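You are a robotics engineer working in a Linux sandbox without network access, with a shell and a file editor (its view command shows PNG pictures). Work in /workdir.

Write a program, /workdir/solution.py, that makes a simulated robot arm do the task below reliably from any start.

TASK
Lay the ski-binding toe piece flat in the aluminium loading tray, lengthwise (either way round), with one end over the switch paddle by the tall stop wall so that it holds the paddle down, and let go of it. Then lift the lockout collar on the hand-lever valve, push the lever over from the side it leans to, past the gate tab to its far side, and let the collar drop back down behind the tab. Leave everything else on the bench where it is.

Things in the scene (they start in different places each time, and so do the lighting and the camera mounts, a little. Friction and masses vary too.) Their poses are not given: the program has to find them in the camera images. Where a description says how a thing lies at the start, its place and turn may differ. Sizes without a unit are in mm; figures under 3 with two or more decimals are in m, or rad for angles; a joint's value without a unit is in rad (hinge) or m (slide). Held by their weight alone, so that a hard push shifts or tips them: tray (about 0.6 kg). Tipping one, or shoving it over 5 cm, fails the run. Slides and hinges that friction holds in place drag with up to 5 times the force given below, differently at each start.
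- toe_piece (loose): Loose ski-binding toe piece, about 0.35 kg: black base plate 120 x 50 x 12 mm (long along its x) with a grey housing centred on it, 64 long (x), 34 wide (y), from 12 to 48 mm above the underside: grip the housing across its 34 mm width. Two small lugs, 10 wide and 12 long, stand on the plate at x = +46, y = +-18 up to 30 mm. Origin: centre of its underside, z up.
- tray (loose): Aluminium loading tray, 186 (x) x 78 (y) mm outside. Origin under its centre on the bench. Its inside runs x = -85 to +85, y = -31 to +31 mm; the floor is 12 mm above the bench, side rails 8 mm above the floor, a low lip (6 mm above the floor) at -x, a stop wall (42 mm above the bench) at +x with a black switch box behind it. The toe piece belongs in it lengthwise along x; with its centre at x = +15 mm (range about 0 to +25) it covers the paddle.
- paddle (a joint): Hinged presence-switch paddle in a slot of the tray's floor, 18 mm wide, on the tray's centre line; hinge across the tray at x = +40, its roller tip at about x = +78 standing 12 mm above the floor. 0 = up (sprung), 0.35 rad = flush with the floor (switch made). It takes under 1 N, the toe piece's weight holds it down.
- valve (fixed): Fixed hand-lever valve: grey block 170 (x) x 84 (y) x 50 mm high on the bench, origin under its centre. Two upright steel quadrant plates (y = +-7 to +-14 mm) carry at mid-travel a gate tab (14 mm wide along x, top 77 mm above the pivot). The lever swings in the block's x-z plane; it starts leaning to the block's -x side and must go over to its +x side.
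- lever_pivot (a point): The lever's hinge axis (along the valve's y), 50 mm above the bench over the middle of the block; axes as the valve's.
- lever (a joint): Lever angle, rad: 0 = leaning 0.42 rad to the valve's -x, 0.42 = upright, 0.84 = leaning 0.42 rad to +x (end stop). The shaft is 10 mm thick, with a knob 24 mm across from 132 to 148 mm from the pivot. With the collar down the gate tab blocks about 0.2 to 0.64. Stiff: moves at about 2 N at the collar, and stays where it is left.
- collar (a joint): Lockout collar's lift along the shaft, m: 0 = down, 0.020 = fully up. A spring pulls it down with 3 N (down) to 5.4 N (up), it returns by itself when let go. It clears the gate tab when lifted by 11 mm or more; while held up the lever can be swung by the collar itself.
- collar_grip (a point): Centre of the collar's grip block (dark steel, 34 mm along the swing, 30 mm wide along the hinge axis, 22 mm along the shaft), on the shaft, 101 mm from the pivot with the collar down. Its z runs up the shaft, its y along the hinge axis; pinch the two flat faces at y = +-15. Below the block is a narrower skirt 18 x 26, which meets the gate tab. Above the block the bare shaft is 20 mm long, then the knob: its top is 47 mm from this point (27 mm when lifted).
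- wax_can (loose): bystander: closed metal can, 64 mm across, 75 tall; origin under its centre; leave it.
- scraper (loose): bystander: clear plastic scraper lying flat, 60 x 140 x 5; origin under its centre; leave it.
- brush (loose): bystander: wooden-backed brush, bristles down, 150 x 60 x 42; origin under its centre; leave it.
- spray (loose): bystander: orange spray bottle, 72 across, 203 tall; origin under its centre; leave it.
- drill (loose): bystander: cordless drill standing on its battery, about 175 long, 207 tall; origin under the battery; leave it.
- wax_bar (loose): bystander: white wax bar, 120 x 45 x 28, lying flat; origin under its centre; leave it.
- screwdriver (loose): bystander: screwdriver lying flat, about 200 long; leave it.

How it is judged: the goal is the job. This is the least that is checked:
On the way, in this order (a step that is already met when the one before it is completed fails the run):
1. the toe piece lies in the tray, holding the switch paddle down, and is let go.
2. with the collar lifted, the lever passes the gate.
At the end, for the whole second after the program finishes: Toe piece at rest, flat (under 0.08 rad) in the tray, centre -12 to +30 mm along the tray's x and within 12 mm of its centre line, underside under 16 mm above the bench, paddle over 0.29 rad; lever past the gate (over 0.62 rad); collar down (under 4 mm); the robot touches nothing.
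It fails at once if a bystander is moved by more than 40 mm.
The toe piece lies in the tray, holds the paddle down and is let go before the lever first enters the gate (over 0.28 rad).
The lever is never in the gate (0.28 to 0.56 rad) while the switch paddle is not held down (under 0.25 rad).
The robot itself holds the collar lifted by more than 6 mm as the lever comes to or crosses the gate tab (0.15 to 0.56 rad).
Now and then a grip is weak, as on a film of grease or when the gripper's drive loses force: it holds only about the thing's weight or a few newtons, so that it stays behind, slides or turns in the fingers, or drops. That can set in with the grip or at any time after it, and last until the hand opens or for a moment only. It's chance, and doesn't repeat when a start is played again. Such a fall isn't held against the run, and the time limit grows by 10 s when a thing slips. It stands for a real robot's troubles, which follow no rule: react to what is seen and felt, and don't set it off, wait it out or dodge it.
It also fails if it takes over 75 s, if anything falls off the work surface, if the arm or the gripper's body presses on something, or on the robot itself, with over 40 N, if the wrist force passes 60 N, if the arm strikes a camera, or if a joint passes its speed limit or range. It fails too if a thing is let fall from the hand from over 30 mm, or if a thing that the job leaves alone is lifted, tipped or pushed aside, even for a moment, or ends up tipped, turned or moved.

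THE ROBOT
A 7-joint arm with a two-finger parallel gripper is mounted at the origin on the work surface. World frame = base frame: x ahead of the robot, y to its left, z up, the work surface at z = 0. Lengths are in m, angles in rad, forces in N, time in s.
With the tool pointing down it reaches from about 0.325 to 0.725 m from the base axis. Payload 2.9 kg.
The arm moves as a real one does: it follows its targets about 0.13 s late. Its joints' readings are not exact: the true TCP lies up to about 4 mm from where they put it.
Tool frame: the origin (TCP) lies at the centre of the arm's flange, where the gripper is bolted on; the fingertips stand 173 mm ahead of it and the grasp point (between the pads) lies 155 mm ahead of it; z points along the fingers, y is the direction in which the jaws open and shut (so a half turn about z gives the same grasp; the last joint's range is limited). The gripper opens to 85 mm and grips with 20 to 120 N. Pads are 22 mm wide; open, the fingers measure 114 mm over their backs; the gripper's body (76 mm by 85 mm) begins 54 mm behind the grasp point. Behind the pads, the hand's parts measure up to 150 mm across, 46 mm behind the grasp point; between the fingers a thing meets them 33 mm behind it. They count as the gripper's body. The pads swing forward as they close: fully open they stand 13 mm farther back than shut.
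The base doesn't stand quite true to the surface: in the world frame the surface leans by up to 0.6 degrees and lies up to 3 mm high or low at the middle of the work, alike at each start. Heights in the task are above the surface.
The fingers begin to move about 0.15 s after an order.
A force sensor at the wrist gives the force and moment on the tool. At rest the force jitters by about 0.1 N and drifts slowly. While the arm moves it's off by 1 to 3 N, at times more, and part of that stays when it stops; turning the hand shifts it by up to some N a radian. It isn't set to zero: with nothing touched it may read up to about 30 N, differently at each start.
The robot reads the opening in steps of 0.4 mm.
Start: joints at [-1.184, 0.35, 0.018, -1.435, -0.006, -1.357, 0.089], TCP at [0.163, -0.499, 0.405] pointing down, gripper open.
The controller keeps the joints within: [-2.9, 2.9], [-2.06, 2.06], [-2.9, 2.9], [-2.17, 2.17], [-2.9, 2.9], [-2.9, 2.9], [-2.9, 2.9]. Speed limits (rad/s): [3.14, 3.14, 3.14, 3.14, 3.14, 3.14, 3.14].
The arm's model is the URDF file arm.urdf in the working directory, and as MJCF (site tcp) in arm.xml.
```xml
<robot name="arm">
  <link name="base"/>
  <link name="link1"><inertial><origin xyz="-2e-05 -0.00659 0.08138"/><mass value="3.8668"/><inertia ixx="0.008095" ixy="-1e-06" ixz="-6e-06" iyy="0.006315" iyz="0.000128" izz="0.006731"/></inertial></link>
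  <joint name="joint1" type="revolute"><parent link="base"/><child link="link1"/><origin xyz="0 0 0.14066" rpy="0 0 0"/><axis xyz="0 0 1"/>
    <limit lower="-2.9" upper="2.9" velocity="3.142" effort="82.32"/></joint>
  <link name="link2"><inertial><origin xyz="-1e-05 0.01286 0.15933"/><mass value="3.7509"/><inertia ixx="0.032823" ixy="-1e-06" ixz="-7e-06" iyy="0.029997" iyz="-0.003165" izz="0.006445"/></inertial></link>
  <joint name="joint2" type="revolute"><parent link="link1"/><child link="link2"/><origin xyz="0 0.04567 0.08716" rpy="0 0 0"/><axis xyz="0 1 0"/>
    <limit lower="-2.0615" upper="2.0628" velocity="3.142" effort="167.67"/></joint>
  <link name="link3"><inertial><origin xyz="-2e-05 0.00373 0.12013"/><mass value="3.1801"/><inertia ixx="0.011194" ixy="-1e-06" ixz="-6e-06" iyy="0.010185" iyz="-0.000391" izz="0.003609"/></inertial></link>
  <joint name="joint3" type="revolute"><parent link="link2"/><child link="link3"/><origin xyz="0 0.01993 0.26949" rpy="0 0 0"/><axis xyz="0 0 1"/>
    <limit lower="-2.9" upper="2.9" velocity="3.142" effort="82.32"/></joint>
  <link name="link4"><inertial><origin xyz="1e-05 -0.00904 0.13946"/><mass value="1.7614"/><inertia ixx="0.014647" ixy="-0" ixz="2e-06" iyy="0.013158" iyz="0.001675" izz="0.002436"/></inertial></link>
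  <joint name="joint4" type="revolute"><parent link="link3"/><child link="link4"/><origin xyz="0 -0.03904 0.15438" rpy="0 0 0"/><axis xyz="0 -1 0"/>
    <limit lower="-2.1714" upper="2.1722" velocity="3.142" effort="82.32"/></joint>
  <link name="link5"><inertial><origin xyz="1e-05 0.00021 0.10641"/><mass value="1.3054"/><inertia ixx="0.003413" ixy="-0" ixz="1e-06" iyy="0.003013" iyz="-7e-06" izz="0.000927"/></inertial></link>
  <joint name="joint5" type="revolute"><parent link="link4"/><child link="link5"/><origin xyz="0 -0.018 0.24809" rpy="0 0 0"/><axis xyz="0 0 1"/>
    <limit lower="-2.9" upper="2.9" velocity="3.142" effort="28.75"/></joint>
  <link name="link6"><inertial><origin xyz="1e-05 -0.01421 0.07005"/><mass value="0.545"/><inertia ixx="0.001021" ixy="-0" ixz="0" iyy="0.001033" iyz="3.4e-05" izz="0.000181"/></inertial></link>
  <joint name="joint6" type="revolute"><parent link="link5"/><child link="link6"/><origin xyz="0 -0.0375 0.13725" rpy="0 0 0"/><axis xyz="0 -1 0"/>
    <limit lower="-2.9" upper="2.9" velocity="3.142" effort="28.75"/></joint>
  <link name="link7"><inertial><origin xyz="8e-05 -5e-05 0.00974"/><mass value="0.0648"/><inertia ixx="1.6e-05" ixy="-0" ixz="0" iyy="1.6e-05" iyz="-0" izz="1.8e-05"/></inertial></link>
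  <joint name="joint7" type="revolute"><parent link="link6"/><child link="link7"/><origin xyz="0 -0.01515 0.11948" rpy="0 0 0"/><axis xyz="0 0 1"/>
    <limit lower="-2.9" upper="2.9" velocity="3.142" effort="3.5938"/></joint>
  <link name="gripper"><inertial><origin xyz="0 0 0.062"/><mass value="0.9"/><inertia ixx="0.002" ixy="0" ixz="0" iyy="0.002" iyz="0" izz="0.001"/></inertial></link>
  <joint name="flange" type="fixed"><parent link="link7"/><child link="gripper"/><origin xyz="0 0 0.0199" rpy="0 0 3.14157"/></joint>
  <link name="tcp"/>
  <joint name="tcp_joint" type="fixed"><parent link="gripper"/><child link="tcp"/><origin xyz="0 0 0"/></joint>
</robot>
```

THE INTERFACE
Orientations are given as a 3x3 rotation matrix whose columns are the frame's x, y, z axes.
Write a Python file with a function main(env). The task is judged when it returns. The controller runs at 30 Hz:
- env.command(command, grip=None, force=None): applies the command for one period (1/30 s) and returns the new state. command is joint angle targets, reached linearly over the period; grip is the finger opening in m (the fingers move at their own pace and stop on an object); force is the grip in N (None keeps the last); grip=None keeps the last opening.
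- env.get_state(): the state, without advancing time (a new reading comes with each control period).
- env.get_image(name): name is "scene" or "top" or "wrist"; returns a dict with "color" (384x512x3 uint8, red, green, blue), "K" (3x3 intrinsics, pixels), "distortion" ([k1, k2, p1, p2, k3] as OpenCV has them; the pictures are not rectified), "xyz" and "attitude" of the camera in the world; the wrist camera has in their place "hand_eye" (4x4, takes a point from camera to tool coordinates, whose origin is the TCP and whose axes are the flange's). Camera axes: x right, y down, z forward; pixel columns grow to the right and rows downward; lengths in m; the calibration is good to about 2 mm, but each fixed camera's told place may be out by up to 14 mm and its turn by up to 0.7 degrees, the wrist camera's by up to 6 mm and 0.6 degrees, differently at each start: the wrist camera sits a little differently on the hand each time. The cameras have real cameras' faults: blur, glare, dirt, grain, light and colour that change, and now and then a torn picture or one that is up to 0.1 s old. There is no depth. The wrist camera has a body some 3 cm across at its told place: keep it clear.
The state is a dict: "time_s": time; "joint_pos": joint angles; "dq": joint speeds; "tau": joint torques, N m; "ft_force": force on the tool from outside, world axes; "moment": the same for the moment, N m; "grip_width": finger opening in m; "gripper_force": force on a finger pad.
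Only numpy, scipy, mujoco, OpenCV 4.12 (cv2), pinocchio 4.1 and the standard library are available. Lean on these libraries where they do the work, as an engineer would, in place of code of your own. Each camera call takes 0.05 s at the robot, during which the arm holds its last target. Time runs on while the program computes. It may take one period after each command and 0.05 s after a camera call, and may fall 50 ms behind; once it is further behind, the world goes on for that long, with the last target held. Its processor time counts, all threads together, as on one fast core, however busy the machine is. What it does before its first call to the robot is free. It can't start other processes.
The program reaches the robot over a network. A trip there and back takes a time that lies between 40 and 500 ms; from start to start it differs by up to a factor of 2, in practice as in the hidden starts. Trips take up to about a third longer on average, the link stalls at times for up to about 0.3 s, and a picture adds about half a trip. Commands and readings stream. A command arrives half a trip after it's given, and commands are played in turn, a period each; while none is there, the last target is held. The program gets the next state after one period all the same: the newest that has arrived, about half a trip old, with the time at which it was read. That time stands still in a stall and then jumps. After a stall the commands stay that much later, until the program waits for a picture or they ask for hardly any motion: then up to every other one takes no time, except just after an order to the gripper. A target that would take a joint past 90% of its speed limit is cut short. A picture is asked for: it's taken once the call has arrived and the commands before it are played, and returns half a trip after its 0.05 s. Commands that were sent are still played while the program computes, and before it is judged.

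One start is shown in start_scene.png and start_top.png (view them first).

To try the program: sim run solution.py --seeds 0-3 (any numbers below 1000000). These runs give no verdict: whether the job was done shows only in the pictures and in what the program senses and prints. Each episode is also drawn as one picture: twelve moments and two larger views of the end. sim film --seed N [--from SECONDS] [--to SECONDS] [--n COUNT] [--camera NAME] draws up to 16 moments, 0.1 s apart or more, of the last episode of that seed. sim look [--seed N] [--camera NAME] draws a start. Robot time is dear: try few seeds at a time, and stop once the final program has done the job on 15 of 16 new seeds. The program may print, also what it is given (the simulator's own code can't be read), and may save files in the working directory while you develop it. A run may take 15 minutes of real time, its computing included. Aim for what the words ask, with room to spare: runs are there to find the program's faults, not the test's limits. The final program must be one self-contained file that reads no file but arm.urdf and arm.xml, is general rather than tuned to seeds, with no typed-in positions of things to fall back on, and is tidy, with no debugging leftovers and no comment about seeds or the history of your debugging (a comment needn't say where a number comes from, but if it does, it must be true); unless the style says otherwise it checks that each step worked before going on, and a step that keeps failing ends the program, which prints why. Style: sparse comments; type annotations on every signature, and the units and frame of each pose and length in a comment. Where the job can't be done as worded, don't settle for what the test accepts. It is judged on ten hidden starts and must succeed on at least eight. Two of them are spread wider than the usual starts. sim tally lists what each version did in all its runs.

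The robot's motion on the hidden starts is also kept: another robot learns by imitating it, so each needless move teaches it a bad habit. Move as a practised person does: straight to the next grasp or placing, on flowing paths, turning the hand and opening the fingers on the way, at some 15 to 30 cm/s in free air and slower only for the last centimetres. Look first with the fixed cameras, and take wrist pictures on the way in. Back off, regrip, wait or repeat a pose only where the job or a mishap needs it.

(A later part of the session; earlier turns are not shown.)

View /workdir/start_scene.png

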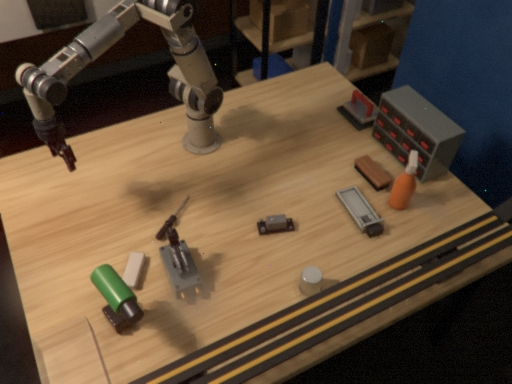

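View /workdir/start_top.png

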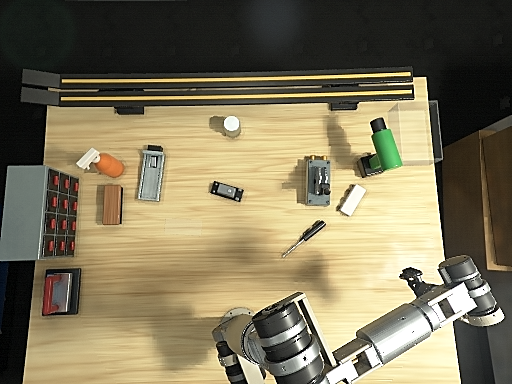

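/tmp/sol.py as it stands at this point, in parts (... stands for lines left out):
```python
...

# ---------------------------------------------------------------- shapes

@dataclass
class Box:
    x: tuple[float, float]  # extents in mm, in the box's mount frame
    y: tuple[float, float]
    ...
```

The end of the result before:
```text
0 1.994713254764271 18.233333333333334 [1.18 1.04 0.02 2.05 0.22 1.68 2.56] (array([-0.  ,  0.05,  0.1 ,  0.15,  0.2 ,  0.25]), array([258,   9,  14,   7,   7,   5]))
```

```bash
cd /workdir; cp /tmp/sol.py solution.py; python - <<'E'
import re
s=open('solution.py').read()
s=re.sub(r'\n+(?=(def |class |@dataclass|# -{20}))',lambda m:'\n\n\n',s)
s=s.replace('@dataclass\n\n\nclass','@dataclass\nclass')
s=re.sub(r'(# -{20,} [a-z ]+)\n\n\n',r'\1\n\n',s)
s=s.replace('\n\nCORNERS','\n\n\nCORNERS')
open('solution.py','w').write(s)
E
awk 'length>120{print FILENAME": "FNR}' solution.py; cat solution.py | head -330
```

```bash
cd /workdir; tail -n +331 solution.py
```

```text
"""Load the toe piece into the tray, then swing the valve lever over by its lockout collar.

Lengths are in m, angles in rad and forces in N, except in the shape tables, which are in mm.
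A "frame" is a 4x4 matrix from a thing's own coordinates to the world, unless a comment names
another parent. A "hand pose" is [x, y, z, yaw, lean]: the middle of the shut fingertips in the
world, the heading of the tool's x axis, and how far the fingers swing from straight down
toward that heading.
"""
from collections import deque
from dataclasses import dataclass
from typing import Any, Callable, Optional, Sequence

import cv2
import mujoco
import numpy as np
from scipy.spatial.transform import Rotation

Array = np.ndarray
cv2.setNumThreads(1)

PERIOD = 1 / 30
TIP = 0.173  # TCP to shut fingertips

WORK_CENTRE = np.array([0.54, 0.0])  # world x, y: the part of the bench that is searched
WORK_REACH = np.array([0.24, 0.48])
MIN_LIKENESS = 0.3
MIN_SUPPORT, SURE_SUPPORT = 0.35, 0.6  # share of a shape's edges that a picture bears out
EDGE_NOISE = 1.5  # pixels

FAST, SLOW = 0.28, 0.035  # m/s
TURN_RATE = 1.5  # rad/s
TRANSIT_HEIGHT = 0.228  # fingertips above the bench: over everything that stands on it
CARRY_HEIGHT = 0.115  # fingertips above the bench: the held toe piece passes over the low things
LOOK_RADIUS = 0.70  # farthest from the base axis that the raised hand goes

TOE_WIDTH, TOE_OPENING, TOE_FORCE = 0.034, 0.060, 50.0
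TOE_GRIP_HEIGHT = 0.021  # fingertips above the toe piece's underside
TOE_SEAT = (0.013, 0.0, 0.012)  # the toe piece's origin in the tray's coordinates

PIVOT_HEIGHT = 0.050
GATE, GATE_LIFT = (0.2, 0.64), 0.011
LEVER_UPRIGHT, LEVER_GOAL, LEVER_STOP = 0.42, 0.77, 0.84
LEVER_AIM = 0.87  # the soft arm trails its target while it drags the lever
SWING_RATE = 0.75  # rad/s
COLLAR_WIDTH, COLLAR_OPENING, COLLAR_FORCE = 0.030, 0.052, 20.0
COLLAR_LIFT = 0.017  # along the shaft
SPRING_SAG, MOST_PULL = 0.004, 0.030  # the arm gives way to the spring; limit of the lift target
SPRING_PULL = 4.4  # N: the collar's spring at the lift that clears the tab
PINCH = np.array([0.004, 0.0, 0.105])  # middle of the pads' hold in the shaft frame, collar down
PINCH_DEPTH = 0.010  # fingertips beyond that point; keeps the knob clear of the hand

ATTEMPTS = 3


class StepFailed(Exception):
    pass


# ---------------------------------------------------------------- geometry

def frame(xyz: Sequence[float] = (0, 0, 0), rotvec: Sequence[float] = (0, 0, 0)) -> Array:
    out = np.eye(4)
    out[:3, :3] = cv2.Rodrigues(np.array(rotvec, float))[0]
    out[:3, 3] = xyz
    return out


def apply(transform: Array, points: Any) -> Array:
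    return np.asarray(points) @ transform[:3, :3].T + transform[:3, 3]


def heading(transform: Array) -> float:
    return float(np.arctan2(transform[1, 0], transform[0, 0]))


def wrap(angle: float, period: float = 2 * np.pi) -> float:
    return (angle + period / 2) % period - period / 2


def on_bench(x: float, y: float, yaw: float) -> Array:
    """Frame of a thing that stands on the bench at world x, y."""
    return frame((x, y, 0), (0, 0, yaw))


# ---------------------------------------------------------------- shapes

@dataclass
class Box:
    x: tuple[float, float]  # extents in mm, in the box's mount frame
    y: tuple[float, float]
    z: tuple[float, float]
    shade: float  # brightness as a share of the bench's
    edges: str = "all"  # the edges that show in pictures: "all", "top", "none", or "rim" for a round top
    mount: Optional[Array] = None  # mount frame in the thing's coordinates, m


CORNERS = np.array([[x, y, z] for z in (-1, 1) for x, y in ((-1, -1), (1, -1), (1, 1), (-1, 1))])
TOP_EDGES = [(4, 5), (5, 6), (6, 7), (7, 4)]
EDGES = {"none": [], "rim": [], "top": TOP_EDGES,
         "all": TOP_EDGES + [(0, 1), (1, 2), (2, 3), (3, 0), (0, 4), (1, 5), (2, 6), (3, 7)]}


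class Shape:
    """A thing as a set of boxes, listed bottom to top; its edges are cut into short pieces."""

    def __init__(self, boxes: list[Box], level: float = 0.0, piece: float = 0.012) -> None:
        self.level = level  # height of the thing's most telling face above its origin
        self.shades = [box.shade for box in boxes]
        frames, halves, corners, middles, spans = [], [], [], [], []
        for box in boxes:
            extent = np.sort([box.x, box.y, box.z]) / 1000
            mount = np.eye(4) if box.mount is None else box.mount
            frames.append(mount @ frame(extent.mean(1)))
            halves.append((extent[:, 1] - extent[:, 0]) / 2)
            corners.append(apply(frames[-1], CORNERS * halves[-1]))
            for a, b in EDGES[box.edges]:
                span = corners[-1][b] - corners[-1][a]
                count = round(np.linalg.norm(span) / piece)
                for i in range(count):
                    middles.append(corners[-1][a] + span * (i + 0.5) / count)
                    spans.append(span / count)
            if box.edges == "rim":
                ring = [(np.cos(a), np.sin(a), 1) for a in np.linspace(0, 2 * np.pi, 13)]
                ring = apply(frames[-1], ring * halves[-1])
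                middles += list((ring[1:] + ring[:-1]) / 2)
                spans += list(np.diff(ring, axis=0))
                halves[-1] = halves[-1] * (0.75, 0.75, 1)
        self.into_box = np.linalg.inv(frames)
        self.halves, self.corners = np.array(halves), np.array(corners)
        self.middles, self.spans = np.array(middles), np.array(spans)

    def hides(self, where: Array, eye: Array, points: Array) -> Array:
        """Which world points the thing, at frame `where`, hides from the world point `eye`."""
        into = self.into_box @ np.linalg.inv(where)
        start = into[:, :3, :3] @ eye + into[:, :3, 3]
        ray = np.einsum("bij,nj->nbi", into[:, :3, :3], points - eye) + 1e-12
        inner = self.halves - 0.0002
        a, b = (-inner - start) / ray, (inner - start) / ray
        enter, leave = np.minimum(a, b).max(2), np.maximum(a, b).min(2)
        return ((enter < leave) & (enter < 1) & (leave > 0)).any(1)


def toe_shape() -> Shape:
    return Shape([Box((-60, 60), (-25, 25), (0, 12), 0.2),
                  Box((-32, 32), (-17, 17), (12, 48), 0.5)], level=0.02)


def tray_shape() -> Shape:
    return Shape([Box((93, 116.5), (-23.5, 23.5), (0, 36), 0.2),
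                  Box((-85, 85), (-31, 31), (0, 12), 0.95, "top"),
                  Box((35, 85), (-12, 12), (11.5, 12), 0.45, "top"),
                  Box((-93, -85), (-31, 31), (0, 18), 0.85, "top"),
                  Box((-93, 85), (-39, -31), (0, 20), 0.85, "top"),
                  Box((-93, 85), (31, 39), (0, 20), 0.85, "top"),
                  Box((85, 93), (-39, 39), (0, 42), 0.85, "top")], level=0.02)


def shaft_frame(lever: float) -> Array:
    """Frame at the pivot with z up the shaft, in the valve's coordinates."""
    return frame((0, 0, PIVOT_HEIGHT), (0, lever - LEVER_UPRIGHT, 0))


def lever_boxes(mount: Array) -> list[Box]:
    return [Box((-9, 9), (-13, 13), (70, 90), 0.2, "all", mount),
            Box((-17, 17), (-15, 15), (90, 112), 0.2, "all", mount),
            Box((-12, 12), (-12, 12), (132, 147), 0.15, "rim", mount)]


def valve_shape(lever: Optional[float]) -> Shape:
    """The valve with its lever at this angle, or without the lever."""
    boxes = [Box((-85, 85), (-42, 42), (0, 50), 0.55)]
    boxes += [Box((-40, 40), (7 * s, 14 * s), (50, 110), 0.5, "none") for s in (-1, 1)]
    boxes += [Box((-7, 7), (7 * s, 14 * s), (110, 127), 0.7, "top") for s in (-1, 1)]
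    return Shape(boxes + ([] if lever is None else lever_boxes(shaft_frame(lever))), level=0.05)


def hand_shape(opening: float) -> Shape:
    """The gripper in tool coordinates; only the pads' edges are modelled closely."""
    half = 500 * opening
    tip = 116.2 + np.sqrt(57.5 ** 2 - (half - 5.7) ** 2)
    boxes = [Box((-33, 33), (-43, 43), (0, 76), 0, "none")]
    for s in (-1, 1):
        boxes += [Box((-20, 20), (half * s, 75 * s), (60, tip - 42), 0, "none"),
                  Box((-9, 9), ((half + 7) * s, (half + 15) * s), (tip - 45, tip - 10), 0, "none"),
                  Box((-11, 11), (half * s, (half + 7) * s), (tip - 37, tip), 0)]
    return Shape(boxes, piece=0.006)


# ---------------------------------------------------------------- pictures

class View:
    """An undistorted picture and the frame of the camera that took it."""

    def __init__(self, shot: dict, camera: Array) -> None:
        self.K = np.asarray(shot["K"], float)
        self.camera = camera
        colour = cv2.undistort(shot["color"], self.K, np.asarray(shot["distortion"], float))
        red, green, blue = cv2.split(colour.astype(np.float32))
        light = (red + green + blue) / 3 + 8
        grey = (blue - red) / (blue + red + 40)  # the bench is yellow, the things are not
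        self.tones = cv2.merge([2 * np.sqrt(light / float(np.percentile(light[::4, ::4], 75))), 3 * grey])
        self.blockers: list[tuple[Shape, Array]] = []  # shapes in the way, with their frames

    @property
    def eye(self) -> Array:
        return self.camera[:3, 3]

    def project(self, points: Array) -> Array:
        """World points to pixels."""
        rays = (points - self.eye) @ (self.K @ self.camera[:3, :3].T).T
        return rays[..., :2] / rays[..., 2:]

    def plan(self, corner: Array, size: Array, cell: float) -> Array:
        """Features on a level grid that starts at the world point `corner`; columns run along x."""
        grid = np.column_stack([(cell / 2, 0, 0), (0, cell / 2, 0), corner - (cell / 4, cell / 4, 0) - self.eye])
        size = size.astype(int)
        fine = cv2.warpPerspective(self.tones, self.K @ self.camera[:3, :3].T @ grid, tuple(2 * size),
                                   flags=cv2.INTER_LINEAR | cv2.WARP_INVERSE_MAP,
                                   borderMode=cv2.BORDER_REPLICATE)
        return features(cv2.resize(fine, tuple(size), interpolation=cv2.INTER_AREA))


def slopes(tones: Array) -> list[Array]:
    """Change of each tone per pixel, along rows and along columns."""
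    return [cv2.Sobel(tones, cv2.CV_32F, 1 - i, i, scale=1 / 8) for i in (0, 1)]


def directions(du: Array, dv: Array, faint: float) -> Array:
    """Edge direction as a doubled angle, so that light-dark and dark-light agree; fades below `faint`."""
    uu, vv, uv = (p[..., 0] + p[..., 1] for p in (du * du, dv * dv, du * dv))
    strength = uu + vv + faint ** 2
    return cv2.merge([(uu - vv) / strength, 2 * uv / strength])


def features(tones: Array) -> Array:
    return cv2.merge([tones, directions(*slopes(tones), 0.06)])


def template(shape: Shape, where: Array, eye: Array, cell: float) -> tuple[Array, Array]:
    """The thing as View.plan would show it, centred on its origin, and the cells that it bears on."""
    half = int((np.linalg.norm(shape.corners[..., :2], axis=2).max() + 0.015) / cell)
    corners = apply(where, shape.corners)
    reach = (where[2, 3] + shape.level - eye[2]) / (corners[..., 2:] - eye[2])
    flat = eye[:2] + (corners[..., :2] - eye[:2]) * reach - where[:2, 3]
    pixels = np.round(((flat / cell + half) * 2 + 0.5) * 16).astype(np.int32)
    canvas = np.zeros((4 * half + 2, 4 * half + 2, 2), np.float32)
    for box, shade in zip(pixels, shape.shades):
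        cv2.fillConvexPoly(canvas, cv2.convexHull(box), (2 * np.sqrt(0.75 * shade) - 2, 0.25), shift=4)
        cv2.fillConvexPoly(canvas, box[4:], (2 * np.sqrt(shade) - 2, 0.5), shift=4)
    tones = cv2.resize(cv2.blur(canvas, (3, 3)), (2 * half + 1,) * 2, interpolation=cv2.INTER_AREA)
    mask = cv2.dilate(np.float32(tones[..., 1] > 0.1), None, iterations=round(0.008 / cell))
    drawn = features(tones)
    drawn[..., :2] -= np.float32(cv2.mean(tones, np.uint8(mask))[:2])
    return drawn * mask[..., None], mask


def likeness(plan: Array, drawn: Array, mask: Array) -> Array:
    """Correlation of tones plus that of edge directions, for each place of the template on the plan."""
    def slide(picture: Array, kernel: Array) -> Array:
        return cv2.matchTemplate(np.ascontiguousarray(picture), np.ascontiguousarray(kernel), cv2.TM_CCORR)

    area = mask.sum()
    light, grey = plan[..., 0], plan[..., 1]
    spread = slide(light ** 2 + grey ** 2, mask) - (slide(light, mask) ** 2 + slide(grey, mask) ** 2) / area
    tones = slide(plan[..., :2], drawn[..., :2]) / np.sqrt((spread + 0.005 * area) * np.square(drawn[..., :2]).sum())
    edges = slide(plan[..., 2:], drawn[..., 2:]) / np.square(drawn[..., 2:]).sum()
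    return 0.4 * tones + 0.6 * edges


def match(view: View, shape: Shape, centre: Array, reach: Array, yaws: Array, cell: float,
          count: int) -> list[tuple[float, Array]]:
    """The best (likeness, [x, y, yaw]) within `reach` of `centre`, both world x, y."""
    templates = [template(shape, on_bench(*centre, yaw), view.eye, cell) for yaw in yaws]
    steps = np.round(reach / cell)
    margin = steps + len(templates[0][0]) // 2
    level = on_bench(*centre, 0)[2, 3] + shape.level
    plan = view.plan(np.append(centre - margin * cell, level), 2 * margin + 1, cell)
    scores = np.array([likeness(plan, *t) for t in templates])
    best, found = scores.max(0), []
    for _ in range(count):
        _, score, _, (col, row) = cv2.minMaxLoc(best)
        xy = centre + (np.array([col, row]) - steps) * cell
        found.append((score, np.append(xy, yaws[scores[:, row, col].argmax()])))
        cv2.circle(best, (col, row), int(0.06 / cell), -1, -1)
    return found


def survey(views: list[View], shapes: dict[str, Shape]) -> dict[str, Array]:
    """Rough frames of the things, from the fixed cameras."""
    options = []
    for name, shape in shapes.items():
        yaws = np.arange(0, np.pi if name == "toe" else 2 * np.pi, np.pi / 12)
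        leads: list[Array] = []
        for view in views:
            hits = match(view, shape, WORK_CENTRE, WORK_REACH, yaws, 0.008, 3)
            for score, spot in hits:
                known = any(np.linalg.norm(spot[:2] - lead[:2]) < 0.03 and abs(wrap(spot[2] - lead[2])) < 0.3
                            for lead in leads)
                if score > 0.8 * hits[0][0] and not known:
                    leads.append(spot)
        for lead in leads:
            for flip in (0, np.pi) if name == "valve" else (0,):
                yaws = lead[2] + flip + np.linspace(-0.2, 0.2, 5)
                hits = [match(view, shape, lead[:2], np.full(2, 0.05), yaws, 0.004, 1)[0] for view in views]
                scores = np.array([max(score, 0.01) for score, _ in hits])
                trust = [(score / np.linalg.norm(view.eye)) ** 4 for score, view in zip(scores, views)]
                options.append((scores.mean(), name, np.average([spot for _, spot in hits], 0, trust)))
    found: dict[str, Array] = {}
    for score, name, spot in sorted(options, key=lambda option: -option[0]):
        taken = any(np.linalg.norm(spot[:2] - other[:2, 3]) < 0.07 for other in found.values())
        if name not in found and not taken and score > MIN_LIKENESS:
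            found[name] = on_bench(*spot)
    return found


class EdgeFinder:
    """Fits shapes to the edges in a wrist picture."""

    def __init__(self, view: View) -> None:
        self.view = view
        du, dv = slopes(cv2.GaussianBlur(view.tones, (0, 0), 0.9))
        self.slopes = cv2.merge([du, dv])
        self.grain = max(float(np.median(np.linalg.norm(self.slopes[::4, ::4], axis=2))), 0.008)
        self.directions = cv2.GaussianBlur(directions(du, dv, 4 * self.grain), (0, 0), 1.2)

    def pieces(self, shape: Shape, where: Array) -> tuple[Array, Array, Array]:
        """Visible edge pieces: middles in the thing's coordinates; spans and normals in pixels."""
        view = self.view
        points = apply(where, shape.middles)
        pixels = view.project(points)
```

```text
        spans = view.project(apply(where, shape.middles + shape.spans)) - pixels
        length = np.linalg.norm(spans, axis=1)
        keep = (length > 4) & ((pixels > 8) & (pixels < np.array(view.tones.shape[1::-1]) - 8)).all(1)
        for other, other_where in [(shape, where), *view.blockers]:
            keep &= ~other.hides(other_where, view.eye, points)
        normals = spans[keep, ::-1] * (1, -1) / length[keep, None]
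        return shape.middles[keep], spans[keep], normals

    def search(self, shape: Shape, where: Array, reach: Sequence[float], turn: float,
               step: float = 0.002) -> tuple[float, Array]:
        """The (score, frame) that best meets the edges, within `reach` along the thing's axes and `turn` about z."""
        axes = [np.arange(-round(r / step), round(r / step) + 1) * step for r in reach]
        shifts = np.stack(np.meshgrid(*axes), -1).reshape(-1, 3)
        to_pixels = self.view.K @ self.view.camera[:3, :3].T
        moved = (shifts @ (to_pixels @ where[:3, :3]).T).astype(np.float32)
        best, best_frame = -np.inf, where
        for yaw in np.arange(-round(turn / 0.03), round(turn / 0.03) + 1) * 0.03:
            turned = where @ frame(rotvec=(0, 0, yaw))
            middles, _, normals = self.pieces(shape, turned)
            if len(middles) < 8:
                continue
            rays = ((apply(turned, middles) - self.view.eye) @ to_pixels.T).astype(np.float32)
            u, v, w = (moved[:, i, None] + rays[:, i] for i in range(3))
            seen = cv2.remap(self.directions, u / w, v / w, cv2.INTER_LINEAR)
            wanted = np.column_stack([normals[:, 0] ** 2 - normals[:, 1] ** 2, 2 * normals.prod(1)])
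            scores = seen.reshape(len(shifts), -1) @ wanted.ravel().astype(np.float32)
            if scores.max() > best:
                best = scores.max()
                best_frame = where @ frame(shifts[scores.argmax()], (0, 0, yaw))
        return float(best), best_frame

    def offsets(self, pixels: Array, spans: Array, normals: Array, window: float) -> tuple[Array, Array]:
        """For each piece, the distance in pixels to the nearest clear edge, and its clearness 0..1."""
        across = np.arange(-window - 1, window + 1.01, 0.5)
        along = np.linspace(-0.4, 0.4, 5)
        grid = (pixels[:, None, None] + across[:, None, None] * normals[:, None, None]
                + along[:, None] * spans[:, None, None]).astype(np.float32)
        slopes = cv2.remap(self.slopes, grid.reshape(len(pixels), -1, 2), None, cv2.INTER_LINEAR)
        slopes = slopes.reshape(len(pixels), len(across), len(along), 2, 2).mean(2)
        profile = np.linalg.norm(np.einsum("nadc,nd->nac", slopes, normals), axis=2)
        before, here, after = profile[:, :-2], profile[:, 1:-1], profile[:, 2:]
        clear = here ** 2 / (here ** 2 + (3 * self.grain) ** 2) * ((here > before) & (here >= after))
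        place = across[1:-1] + 0.25 * (after - before) / np.maximum(2 * here - before - after, 1e-9)
        pick = np.arange(len(pixels)), (clear * np.exp(-0.5 * (across[1:-1] / window) ** 2)).argmax(1)
        return np.clip(place[pick], -window - 1, window + 1), clear[pick]

    def refine(self, shape: Shape, where: Array, leeway: Sequence[float]) -> tuple[Array, float]:
        """The fitted frame, and the share of its edges that the picture bears out.

        `leeway` is the spread expected about `where`: along, then about, the thing's own axes.
        """
        change, support = np.zeros(6), 0.0
        for window in (4.0, 3.0, 2.5, 2.0, 2.0):
            current = where @ frame(change[:3], change[3:])
            middles, spans, normals = self.pieces(shape, current)
            if len(middles) < 8:
                return where, 0.0
            pixels = self.view.project(apply(current, middles))
            offsets, clear = self.offsets(pixels, spans, normals, window)
            nudged = [self.view.project(apply(current @ frame(d[:3], d[3:]), middles)) for d in 1e-4 * np.eye(6)]
            jacobian = np.einsum("knd,nd->nk", np.array(nudged) - pixels, normals) / 1e-4
            agreement = clear / (1 + (2.5 * offsets / window) ** 2)
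            weighted = jacobian.T * agreement / EDGE_NOISE ** 2
            prior = 1 / np.square(leeway)
            change += np.linalg.solve(weighted @ jacobian + np.diag(prior), weighted @ offsets - prior * change)
            support = float(np.mean(clear * (np.abs(offsets) < 1.5)))
        return where @ frame(change[:3], change[3:]), support

    def locate(self, shape: Shape, rough: Array, reaches: Sequence[float]) -> tuple[Array, float]:
        """Frame and edge support of a thing on the bench near `rough`; widens the search while in doubt."""
        fits = []
        for reach in reaches:
            _, where = self.search(shape, on_bench(*rough[:2, 3], heading(rough)), (reach, reach, 0), 0.15)
            fits.append(self.refine(shape, where, (0.005, 0.005, 0.003, 0.006, 0.006, 0.03)))
            if fits[-1][1] > SURE_SUPPORT:
                break
        return max(fits, key=lambda fit: fit[1])


# ---------------------------------------------------------------- motion

def tool_frame(pose: Array) -> Array:
    """The tool's frame for a hand pose."""
    return (frame(pose[:3], (0, 0, pose[3])) @ frame(rotvec=(0, -pose[4], 0))
            @ frame(rotvec=(np.pi, 0, 0)) @ frame((0, 0, -TIP)))


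def hand_pose(tool: Array, yaw_near: float) -> Array:
    """The hand pose for a tool frame, less any roll, with its yaw unwrapped about `yaw_near`."""
    yaw = yaw_near + wrap(heading(tool) - yaw_near)
    return np.array([*apply(tool, (0, 0, TIP)), yaw, np.arcsin(tool[2, 0])])


def shifted(pose: Array, along: float = 0.0, up: float = 0.0) -> Array:
    """A hand pose moved along its heading and upward."""
    return pose + (along * np.cos(pose[3]), along * np.sin(pose[3]), up, 0, 0)


def look_pose(xy: Array, height: float, yaw: float) -> Array:
    """An upright hand pose over world x, y, drawn in toward the base if that is out of reach."""
    return np.array([*xy * min(1.0, LOOK_RADIUS / np.linalg.norm(xy)), height, yaw, 0.0])


def wrist_yaws(where: Array) -> list[float]:
    """Hand yaws along the thing's x axis that the last joint can reach, its +x direction first."""
    bearing = np.arctan2(where[1, 3], where[0, 3])
    turns = [wrap(heading(where) + flip - bearing) for flip in (0, np.pi)]
    return [bearing + turn for turn in turns if abs(turn) < 2.5]


def bend(a: Array, corner: Array, b: Array) -> list[Array]:
    """Hand poses on a curve from `a` to `b` that cuts `corner`."""
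    return [(1 - t) ** 2 * a + 2 * t * (1 - t) * corner + t ** 2 * b for t in np.linspace(0, 1, 8)]


def toward(a: Array, b: Array, distance: float) -> Array:
    """The hand pose that far from `a` on the line to `b`, at most `b` itself."""
    return a + (b - a) * min(1.0, max(distance, 0.0) / (np.linalg.norm(b[:3] - a[:3]) + 1e-9))


def gap(point: Array, a: Array, b: Array) -> float:
    """Level distance from a world point to the line between two hand poses."""
    line, offset = b[:2] - a[:2], point[:2] - a[:2]
    return float(np.linalg.norm(offset - line * np.clip(offset @ line / (line @ line + 1e-9), 0, 1)))


def smooth(points: Any, durations: Any, blend: float) -> Array:
    """A row per period along the lines between `points`, with corners and ends eased over `blend` seconds."""
    times = np.append(0, np.cumsum(np.maximum(durations, 1e-6)))
    window = np.hanning(round(blend / PERIOD) + 2)[1:-1]
    ticks = np.arange(2 - len(window), times[-1] / PERIOD + len(window)) * PERIOD
    return np.column_stack([np.convolve(np.interp(ticks, times, column), window / window.sum(), "valid")
                            for column in np.reshape(points, (len(times), -1)).T])


class Arm:
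    def __init__(self, env: Any) -> None:
        self.env = env
        self.model = mujoco.MjModel.from_xml_path("arm.xml")
        self.data = mujoco.MjData(self.model)
        self.state = env.get_state()
        self.joints = np.array(self.state["joint_pos"], float)  # last target
        self.pose = hand_pose(self.tool(), 0.0)  # last target
        self.forces = deque([self.force], maxlen=4)  # the latest wrist forces, world axes
        self.stride = np.zeros(5)  # its change over the last period

    def forward(self, joints: Array) -> Array:
        self.data.qpos[:] = joints
        mujoco.mj_kinematics(self.model, self.data)
        tool = np.eye(4)
        tool[:3, :3], tool[:3, 3] = self.data.site("tcp").xmat.reshape(3, 3), self.data.site("tcp").xpos
        return tool

    def solve(self, pose: Array, joints: Array, rounds: int = 6) -> Optional[Array]:
        """Joint angles for a hand pose, with the third joint left alone; None if out of reach."""
        goal, jacobian = tool_frame(pose), np.zeros((6, 7))
        low, high = self.model.jnt_range.T + [[0.02], [-0.02]]
        high[3] = -0.25  # elbow stays bent
        for _ in range(rounds):
            tool = self.forward(joints)
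            turn = Rotation.from_matrix(goal[:3, :3] @ tool[:3, :3].T).as_rotvec()
            error = np.append(goal[:3, 3] - tool[:3, 3], turn)
            if np.abs(error).max() < 5e-5:
                return joints
            mujoco.mj_comPos(self.model, self.data)
            mujoco.mj_jacSite(self.model, self.data, jacobian[:3], jacobian[3:], self.model.site("tcp").id)
            jacobian[:, 2] = 0
            step = jacobian.T @ np.linalg.solve(jacobian @ jacobian.T + 1e-5 * np.eye(6), error)
            joints = np.clip(joints + step * min(1.0, 0.4 / np.abs(step).max()), low, high)
        return None

    def reaches(self, pose: Array) -> bool:
        joints = self.solve(pose, self.joints, 30)
        return joints is not None and joints[3] < -0.45

    def tool(self) -> Array:
        """The tool's frame as the joints report it."""
        return self.forward(self.state["joint_pos"])

    def tip(self) -> Array:
        """World position of the fingertips as the joints report it."""
        return apply(self.tool(), (0, 0, TIP))

    @property
    def force(self) -> Array:
        return np.asarray(self.state["ft_force"], float)

    @property
    def opening(self) -> float:
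        return float(self.state["grip_width"])

    def step(self, pose: Array, grip: Optional[float] = None, force: Optional[float] = None) -> None:
        joints = self.solve(pose, self.joints)
        if joints is None:
            raise StepFailed(f"the arm cannot reach {np.round(pose, 3)}")
        self.joints, self.pose, self.stride = joints, pose, pose - self.pose
        self.state = self.env.command(joints, grip=grip, force=force)
        self.forces.append(self.force)

    def move(self, legs: list[tuple[Array, float]], grip: Optional[float] = None,
             stop: Optional[Callable[[], bool]] = None, blend: float = 0.45) -> bool:
        """Flow through (hand pose, speed) legs, smoothed over `blend` seconds; False if `stop` cut in."""
        poses = np.array([self.pose] + [pose for pose, _ in legs])
        change = np.diff(poses, axis=0)
        times = np.maximum(np.linalg.norm(change[:, :3], axis=1) / [speed for _, speed in legs],
                           np.abs(change[:, 3:]).max(1) / TURN_RATE)
        for pose in smooth(poses, times, blend):
            self.step(pose, grip)
            if stop is not None and stop():
                return False
        return True

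    def travel(self, route: list[Array], grip: Optional[float] = None,
               stop: Optional[Callable[[], bool]] = None) -> bool:
        """A free-air move that halves its speed near the end, since the arm rings after a brisk stop."""
        poses = np.array([self.pose, *route])
        way = np.append(0, np.cumsum(np.linalg.norm(np.diff(poses[:, :3], axis=0), axis=1) + 1e-9))
        marks = np.union1d(way, np.clip([0.01, way[-1] - 0.06], 0, way[-1]))[1:]
        legs = [(np.array([np.interp(mark, way, column) for column in poses.T]),
                 FAST if 0.011 < mark < way[-1] - 0.059 else FAST / 2) for mark in marks]
        return self.move(legs, grip, stop, 0.5)

    def settle(self, stop: Optional[Callable[[], bool]] = None, speed: float = 0.025) -> bool:
        """Hold the target until the hand has all but arrived; False if `stop` cut in."""
        for _ in range(30):
            tool = self.tool()
            ahead = self.forward(self.state["joint_pos"] + 0.01 * np.asarray(self.state["dq"]))
            drift = np.linalg.norm(ahead[:3, 3] - tool[:3, 3]) / 0.01
            if drift < speed and np.linalg.norm(self.tip() - self.pose[:3]) < 0.008:
                break
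            self.step(self.pose)
            if stop is not None and stop():
                return False
        return True

    def brake(self) -> None:
        """Coast to rest after a move in free air was cut short."""
        stride = self.stride
        for share in np.linspace(1, 0, 7)[1:]:
            self.step(self.pose + share * stride)

    def yield_to_contact(self) -> None:
        """Take the target back to where the hand is, so that it stops pushing."""
        here = np.append(self.tip(), self.pose[3:])
        for pose in np.linspace(self.pose, here, 4)[1:]:
            self.step(pose)

    def pushed(self, limit: float) -> Callable[[], bool]:
        """A test for a wrist force that has changed by more than `limit` from now."""
        base = self.force
        return lambda: bool(np.linalg.norm(self.force - base) > limit)

    def holds(self, width: float) -> bool:
        return abs(self.opening - width) < 0.004

    def close(self, width: float, force: float) -> bool:
        """Shut the fingers; True if they stop on something of this width."""
        first, widths = self.opening, []
        for _ in range(50):
            self.step(self.pose, 0.0, force)
            widths.append(self.opening)
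            at_rest = len(widths) > 3 and np.ptp(widths[-3:]) < 0.0006 and self.opening < first - 0.003
            if self.opening < width - 0.008 or at_rest and (self.holds(width) or self.state["gripper_force"] > 5):
                break
        return self.holds(width)

    def release(self, opening: float) -> None:
        for _ in range(45):
            self.step(self.pose, opening)
            if self.opening > opening - 0.012:
                return
        raise StepFailed("the fingers do not open")


# ---------------------------------------------------------------- the job

def resting_lift(lever: float) -> float:
    """The lift of the collar when let go: in the gate it rides on the tab."""
    return GATE_LIFT if GATE[0] + 0.04 < lever < GATE[1] - 0.02 else 0.0


class Job:
    def __init__(self, env: Any) -> None:
        self.env = env
        self.shapes = {"toe": toe_shape(), "tray": tray_shape(), "valve": valve_shape(GATE[0] / 2)}
        self.block = valve_shape(None)
        self.collar = Shape(lever_boxes(np.eye(4)), piece=0.006)
        self.grip_block = Shape(lever_boxes(np.eye(4))[:2], piece=0.006)
< truncated lines 289-398 >
...           if gap(self.knob(), arm.pose, over) > 0.13:
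                over[2] -= 0.06
            arm.travel([shifted(arm.pose, up=over[2] - arm.pose[2]), over])
            arm.settle()
            finder = self.wrist_look()
            fits = []
            for _, lead in match(finder.view, shape, spot, np.full(2, 0.12), np.arange(0, np.pi, 0.1), 0.003, 2):
                x, y, _ = np.abs(apply(np.linalg.inv(self.frames["tray"]), (*lead[:2], 0)))
                for rise in (0.012, 0.022) if x < 0.09 and y < 0.04 else (0.0, 0.012):
                    _, where = finder.search(shape, on_bench(*lead) @ frame((0, 0, rise)), (0.014, 0.014, 0), 0.09)
                    where, _ = finder.refine(shape, where, (0.005, 0.005, 0.002, 0.15, 0.1, 0.05))
                    fits.append(finder.refine(shape, where, (0.003, 0.003, 0.002, 0.05, 0.05, 0.03)))
            toe, support = max(fits, key=lambda fit: fit[1])
            if support > MIN_SUPPORT + 0.1:
                self.frames["toe"] = toe
                return finder
            spot = survey(self.fixed_views(), {"toe": shape}).get("toe", self.frames["toe"])[:2, 3]
        raise StepFailed("the toe piece is lost or has fallen over")

    def pick_toe(self) -> bool:
        arm, toe = self.arm, self.frames["toe"]
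        yaw = self.toe_yaw()
        lean = -np.arcsin(toe[:2, 2] @ (np.cos(yaw), np.sin(yaw)))
        grasp = np.array([*apply(toe, (0, 0, TOE_GRIP_HEIGHT)), yaw, lean if abs(lean) > 0.07 else 0.0])
        above = shifted(grasp, up=min(0.09, arm.pose[2] - grasp[2]))
        if gap(self.knob(), arm.pose, grasp) < 0.13:
            above[2] = max(above[2], arm.pose[2] - 0.03)
        blocked = arm.pushed(15)
        legs = [(above, FAST), (shifted(grasp, up=0.035), FAST), (shifted(grasp, up=0.008), 0.12), (grasp, 0.06)]
        if not arm.move(legs, stop=blocked):
            arm.yield_to_contact()
            return False
        self.held = frame((0, 0, TIP + TOE_GRIP_HEIGHT), (np.pi, 0, 0))
        return arm.close(TOE_WIDTH, TOE_FORCE)

    def toe_dropped(self) -> bool:
        """Whether the fingers have lost the toe piece; keeps track of where they last held it."""
        if self.arm.holds(TOE_WIDTH):
            self.frames["toe"] = self.arm.tool() @ self.held
        return not self.arm.holds(TOE_WIDTH)

    def carry_toe(self) -> bool:
        arm, tray = self.arm, self.frames["tray"]
        over = shifted(look_pose(apply(tray, TOE_SEAT)[:2], CARRY_HEIGHT, wrist_yaws(tray)[0]), along=-0.012)
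        tall = self.knob(), apply(self.frames["valve"], (0.04, 0, 0))
        if any(gap(point, arm.pose, over) < min(0.11, gap(point, arm.pose, arm.pose) - 0.01) for point in tall):
            over[2] = TRANSIT_HEIGHT + TOE_GRIP_HEIGHT
        top = shifted(arm.pose, up=over[2] - arm.pose[2])
        route = bend(toward(top, arm.pose, 0.045), top, toward(top, over, 0.05)) + [over]
        if not arm.travel(route, stop=self.toe_dropped):
            arm.brake()
            return False
        return arm.settle(self.toe_dropped)

    def lay_toe(self) -> bool:
        """Lay the held toe piece in the tray below and let go; False if it ends up elsewhere."""
        arm = self.arm
        for _ in range(ATTEMPTS):
            if not self.sight_tray():
                return False
            tray = self.frames["tray"]
            flip = 0.0 if abs(wrap(heading(tray) - arm.pose[3])) < np.pi / 2 else np.pi
            seat = frame(apply(tray, TOE_SEAT), (0, 0, heading(tray) + flip))
            self.lower_toe(hand_pose(seat @ np.linalg.inv(self.held), arm.pose[3]))
            if self.toe_dropped():
                return False
            if self.frames["toe"][2, 3] < seat[2, 3] + 0.004:
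                arm.release(TOE_OPENING - 0.008)
                return self.toe_stayed()
            print("The toe piece landed too high; lifting it to look again.")
            arm.move([(shifted(arm.pose, up=0.05), 0.15)])
            arm.settle()
        raise StepFailed("the toe piece does not go down into the tray")

    def sight_tray(self) -> bool:
        """Update the tray's frame and how the toe piece sits in the hand; False if that has fallen."""
        shape = self.shapes["toe"]
        for _ in range(ATTEMPTS):
            finder = self.wrist_look(drift=0.002)
            if self.toe_dropped():
                return False
            expected = self.frames["toe"]
            guesses = [finder.search(shape, expected @ frame(rotvec=(0, pitch, 0)), (0.012, 0, 0.014), 0.0)
                       for pitch in np.linspace(-0.3, 0.3, 7)]
            _, toe = max(guesses, key=lambda guess: guess[0])
            toe, support = finder.refine(shape, toe, (0.004, 0.001, 0.003, 0.003, 0.04, 0.003))
            if abs(toe[:3, 0] @ expected[:3, 2]) < 0.07:  # it has not turned in the fingers
                toe[:3, :3] = expected[:3, :3]
                toe, support = finder.refine(shape, toe, (0.004, 0.001, 0.003, 0.003, 1e-4, 0.003))
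            toe = toe if support > MIN_SUPPORT else expected
            finder.view.blockers.append((shape, toe))
            tray, support = finder.locate(self.shapes["tray"], self.frames["tray"], (0.024, 0.06))
            if support > MIN_SUPPORT:
                self.frames["tray"], self.held = tray, np.linalg.inv(self.arm.tool()) @ toe
                return True
        raise StepFailed("the wrist camera cannot make out the tray")

    def lower_toe(self, down: Array) -> None:
        """Lower the toe piece toward the hand pose `down` until it is felt to land."""
        arm = self.arm
        hanging = deque([arm.force[2]], maxlen=6)  # upward wrist force while still above the rails

        def landed() -> bool:
            push, above_rails = arm.force[2] - np.mean(hanging), arm.tip()[2] > down[2] + 0.014
            if above_rails:
                hanging.append(arm.force[2])
            return self.toe_dropped() or push > (7 if above_rails else 4)

        legs = [(shifted(down, up=0.018), 0.12), (shifted(down, up=-0.005), SLOW)]
        if not (arm.move(legs, stop=landed) and arm.settle(landed, 0.005)):
            arm.yield_to_contact()

    def toe_stayed(self) -> bool:
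        """Whether the toe piece, just let go, is seen lying where it belongs."""
        shape = self.shapes["toe"]
        for _ in range(2):
            finder = self.wrist_look()
            _, toe = finder.search(shape, self.frames["toe"], (0.006, 0.004, 0.002), 0.0)
            toe, support = finder.refine(shape, toe, (0.003, 0.003, 0.002, 0.01, 0.01, 0.015))
            if support > MIN_SUPPORT - 0.07 and self.is_seated(toe, finder):
                return True
        return False

    def is_seated(self, toe: Array, finder: EdgeFinder) -> bool:
        """Whether this frame of the toe piece is flat on the floor of the pictured tray, over the paddle."""
        if np.linalg.norm(apply(self.frames["tray"], TOE_SEAT) - toe[:3, 3]) > 0.05:
            return False
        finder.view.blockers.append((self.shapes["toe"], toe))
        tray, support = finder.locate(self.shapes["tray"], self.frames["tray"], (0.016,))
        inside = np.linalg.inv(tray if support > MIN_SUPPORT else self.frames["tray"]) @ toe
        x, y, z = inside[:3, 3]
        sideways = abs(y) + 0.06 * abs(inside[1, 0])
        seated = bool(-0.002 < x < 0.028 and sideways < 0.0075 and z < 0.017 and inside[2, 2] > np.cos(0.06))
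        if seated:
            print(f"The toe piece lies in the tray at x = {1000 * x:.0f} mm, y = {1000 * y:.0f} mm.")
        return seated

    # ------------------------------------------------------------ valve

    def pinch_pose(self, lever: float, lift: float, lean: float) -> Array:
        """The hand pose that holds the collar at this lever angle and lift."""
        valve = self.frames["valve"]
        pinch = apply(valve @ shaft_frame(lever), PINCH + (0, 0, lift))
        pose = np.array([*pinch, wrist_yaws(valve)[0], lean])
        return shifted(pose, PINCH_DEPTH * np.sin(lean), -PINCH_DEPTH * np.cos(lean))

    def pinch_state(self) -> tuple[float, float]:
        """The lever angle and collar lift that the hand's real place stands for."""
        x, _, z = apply(np.linalg.inv(self.frames["valve"]) @ self.arm.tool(), (0, 0, TIP - PINCH_DEPTH))
        radius = np.hypot(x, z - PIVOT_HEIGHT)
        return float(LEVER_UPRIGHT + np.arcsin(x / radius) - np.arcsin(PINCH[0] / radius)), float(radius - PINCH[2])

    def throw_lever(self) -> None:
        self.approach_valve()
        lever = self.sight_valve()
        for _ in range(ATTEMPTS + 1):
            felt = self.work_collar(lever)
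            self.let_go_of_collar()
            finder = self.wrist_look()
            valve, support = finder.locate(self.block, self.frames["valve"], (0.01,))
            if support > MIN_SUPPORT:
                self.frames["valve"] = valve
            short, lever = self.sight_lever(finder, self.frames["valve"], 0.0, GATE[1])
            past, angle = self.sight_lever(finder, self.frames["valve"], GATE[1] + 0.015, LEVER_STOP)
            if past > (0.75 if felt else 1.1) * short:
                print(f"The lever is past the gate, at {angle:.2f} rad.")
                return
            print(f"The lever stopped at {lever:.2f} rad; gripping the collar again.")
        raise StepFailed("the lever could not be brought past the gate")

    def approach_valve(self) -> None:
        arm, valve = self.arm, self.frames["valve"]
        over = look_pose(apply(valve, (-0.035, 0, 0))[:2], TRANSIT_HEIGHT, wrist_yaws(valve)[0])
        top = look_pose(arm.pose[:2], TRANSIT_HEIGHT, arm.pose[3])
        level = toward(top, over, min(0.2, np.linalg.norm(over[:2] - top[:2]) - 0.12))
        route = bend(toward(arm.pose, top, 0.05), top, level) + [over]
        arm.travel(route, COLLAR_OPENING)
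        arm.settle()

    def sight_valve(self) -> float:
        """Update the valve's frame, and return the lever's angle."""
        for _ in range(ATTEMPTS):
            finder = self.wrist_look(calibrate=True, drift=0.002)
            block, support = finder.locate(self.block, self.frames["valve"], (0.03, 0.07))
            if support > MIN_SUPPORT:
                ways = [block, block @ frame(rotvec=(0, 0, np.pi))]  # only the lever tells its ends apart
                fits = [(*self.sight_lever(finder, way, 0.0, GATE[0]), way) for way in ways]
                _, lever, valve = max(fits, key=lambda fit: fit[0])
                valve, _ = finder.refine(valve_shape(lever), valve, (0.003, 0.003, 1e-4, 0.006, 0.006, 0.02))
                self.frames["valve"] = valve
                return lever
        raise StepFailed("the wrist camera cannot make out the valve")

    def sight_lever(self, finder: EdgeFinder, valve: Array, low: float, high: float) -> tuple[float, float]:
        """The best (score, angle) between `low` and `high` for the lever while nothing holds it."""
        fits = []
        for angle in np.linspace(low, high, round((high - low) / 0.015) + 1):
            collar = valve @ shaft_frame(angle) @ frame((0, 0, resting_lift(angle)))
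            fits.append((finder.search(self.collar, collar, (0, 0.002, 0.001), 0.0, 0.001)[0], float(angle)))
        return max(fits)

    def valve_lean(self) -> float:
        """The least lean of the hand that brings the end of the swing within reach."""
        for lean in sorted(np.arange(-0.4, 0.41, 0.05), key=abs):
            if self.arm.reaches(shifted(self.pinch_pose(LEVER_AIM, COLLAR_LIFT, lean), up=0.04)):
                return float(lean)
        raise StepFailed("the valve is out of reach")

    def work_collar(self, lever: float) -> bool:
        """Pinch the collar, lift it and swing the lever over; True if all of that felt right."""
        arm, lean = self.arm, self.valve_lean()
        grasp = self.pinch_pose(lever, resting_lift(lever), lean)
        legs = [(shifted(grasp, up=0.065), 0.18), (shifted(grasp, up=0.012), 0.15), (grasp, 0.06)]
        if not arm.move(legs, COLLAR_OPENING, arm.pushed(15)):
            return False
        free = np.mean(arm.forces, axis=0)
        return (arm.close(COLLAR_WIDTH, COLLAR_FORCE) and self.lift_collar(lever, lean, free)
                and self.swing(lever, lean, free))

    def pull(self, lever: float, lean: float) -> None:
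        """One period at this lever angle, trimming the target so that the soft arm holds the lift."""
        shortfall = COLLAR_LIFT - self.pinch_state()[1]
        self.lift_aim = float(np.clip(self.lift_aim + 1.5 * PERIOD * shortfall, COLLAR_LIFT - 0.004, MOST_PULL))
        self.arm.step(self.pinch_pose(lever, self.lift_aim, lean))

    def lift_collar(self, lever: float, lean: float, free: Array) -> bool:
        """Raise the pinched collar; True if it came along. `free` is the wrist force with nothing touched."""
        arm = self.arm
        self.lift_aim = COLLAR_LIFT + SPRING_SAG
        arm.move([(self.pinch_pose(lever, self.lift_aim, lean), 0.08)], blend=0.25)
        for tick in range(60):
            if self.pinch_state()[1] > GATE_LIFT + 0.001 or not arm.holds(COLLAR_WIDTH):
                break
            if tick < 10:
                arm.step(arm.pose)
            else:
                self.pull(lever, lean)
        shaft = self.frames["valve"] @ shaft_frame(lever)
        spring = (free - np.mean(arm.forces, axis=0)) @ shaft[:3, 2]
        return arm.holds(COLLAR_WIDTH) and (spring > SPRING_PULL or self.collar_looks_lifted())

    def collar_looks_lifted(self) -> bool:
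        finder = self.wrist_look()
        shaft = self.frames["valve"] @ shaft_frame(self.pinch_state()[0])
        _, collar = finder.search(self.grip_block, shaft @ frame((0, 0, 0.01)), (0.001, 0.004, 0.012), 0.0, 0.001)
        return bool((np.linalg.inv(shaft) @ collar)[2, 3] > 0.008)

    def swing(self, lever: float, lean: float, free: Array) -> bool:
        """Take the lever over by its lifted collar; False if it jams or the collar slips."""
        arm = self.arm
        angles = smooth([lever, LEVER_AIM], [(LEVER_AIM - lever) / SWING_RATE], 0.35)[:, 0]
        top_up = LEVER_AIM + 0.004 * np.clip(np.arange(-5, 35), 0, 25)  # for a stiff lever
        for tick, angle in enumerate([*angles, *top_up]):
            self.pull(angle, lean)
            load = arm.force - free
            if np.linalg.norm(load[:2]) > 25 or abs(load[2]) > 35 or not arm.holds(COLLAR_WIDTH):
                return False
            if tick >= len(angles) and self.pinch_state()[0] > LEVER_GOAL:
                return True
        return False

    def let_go_of_collar(self) -> None:
        arm = self.arm
        arm.yield_to_contact()
        arm.release(COLLAR_OPENING)
        arm.move([(shifted(arm.pose, up=0.05), 0.2), (look_pose(arm.pose[:2], TRANSIT_HEIGHT, arm.pose[3]), 0.2)])
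        arm.settle()


def main(env: Any) -> None:
    try:
        Job(env).run()
    except StepFailed as reason:
        print(f"Stopped: {reason}.")
    else:
        print("Done.")
```

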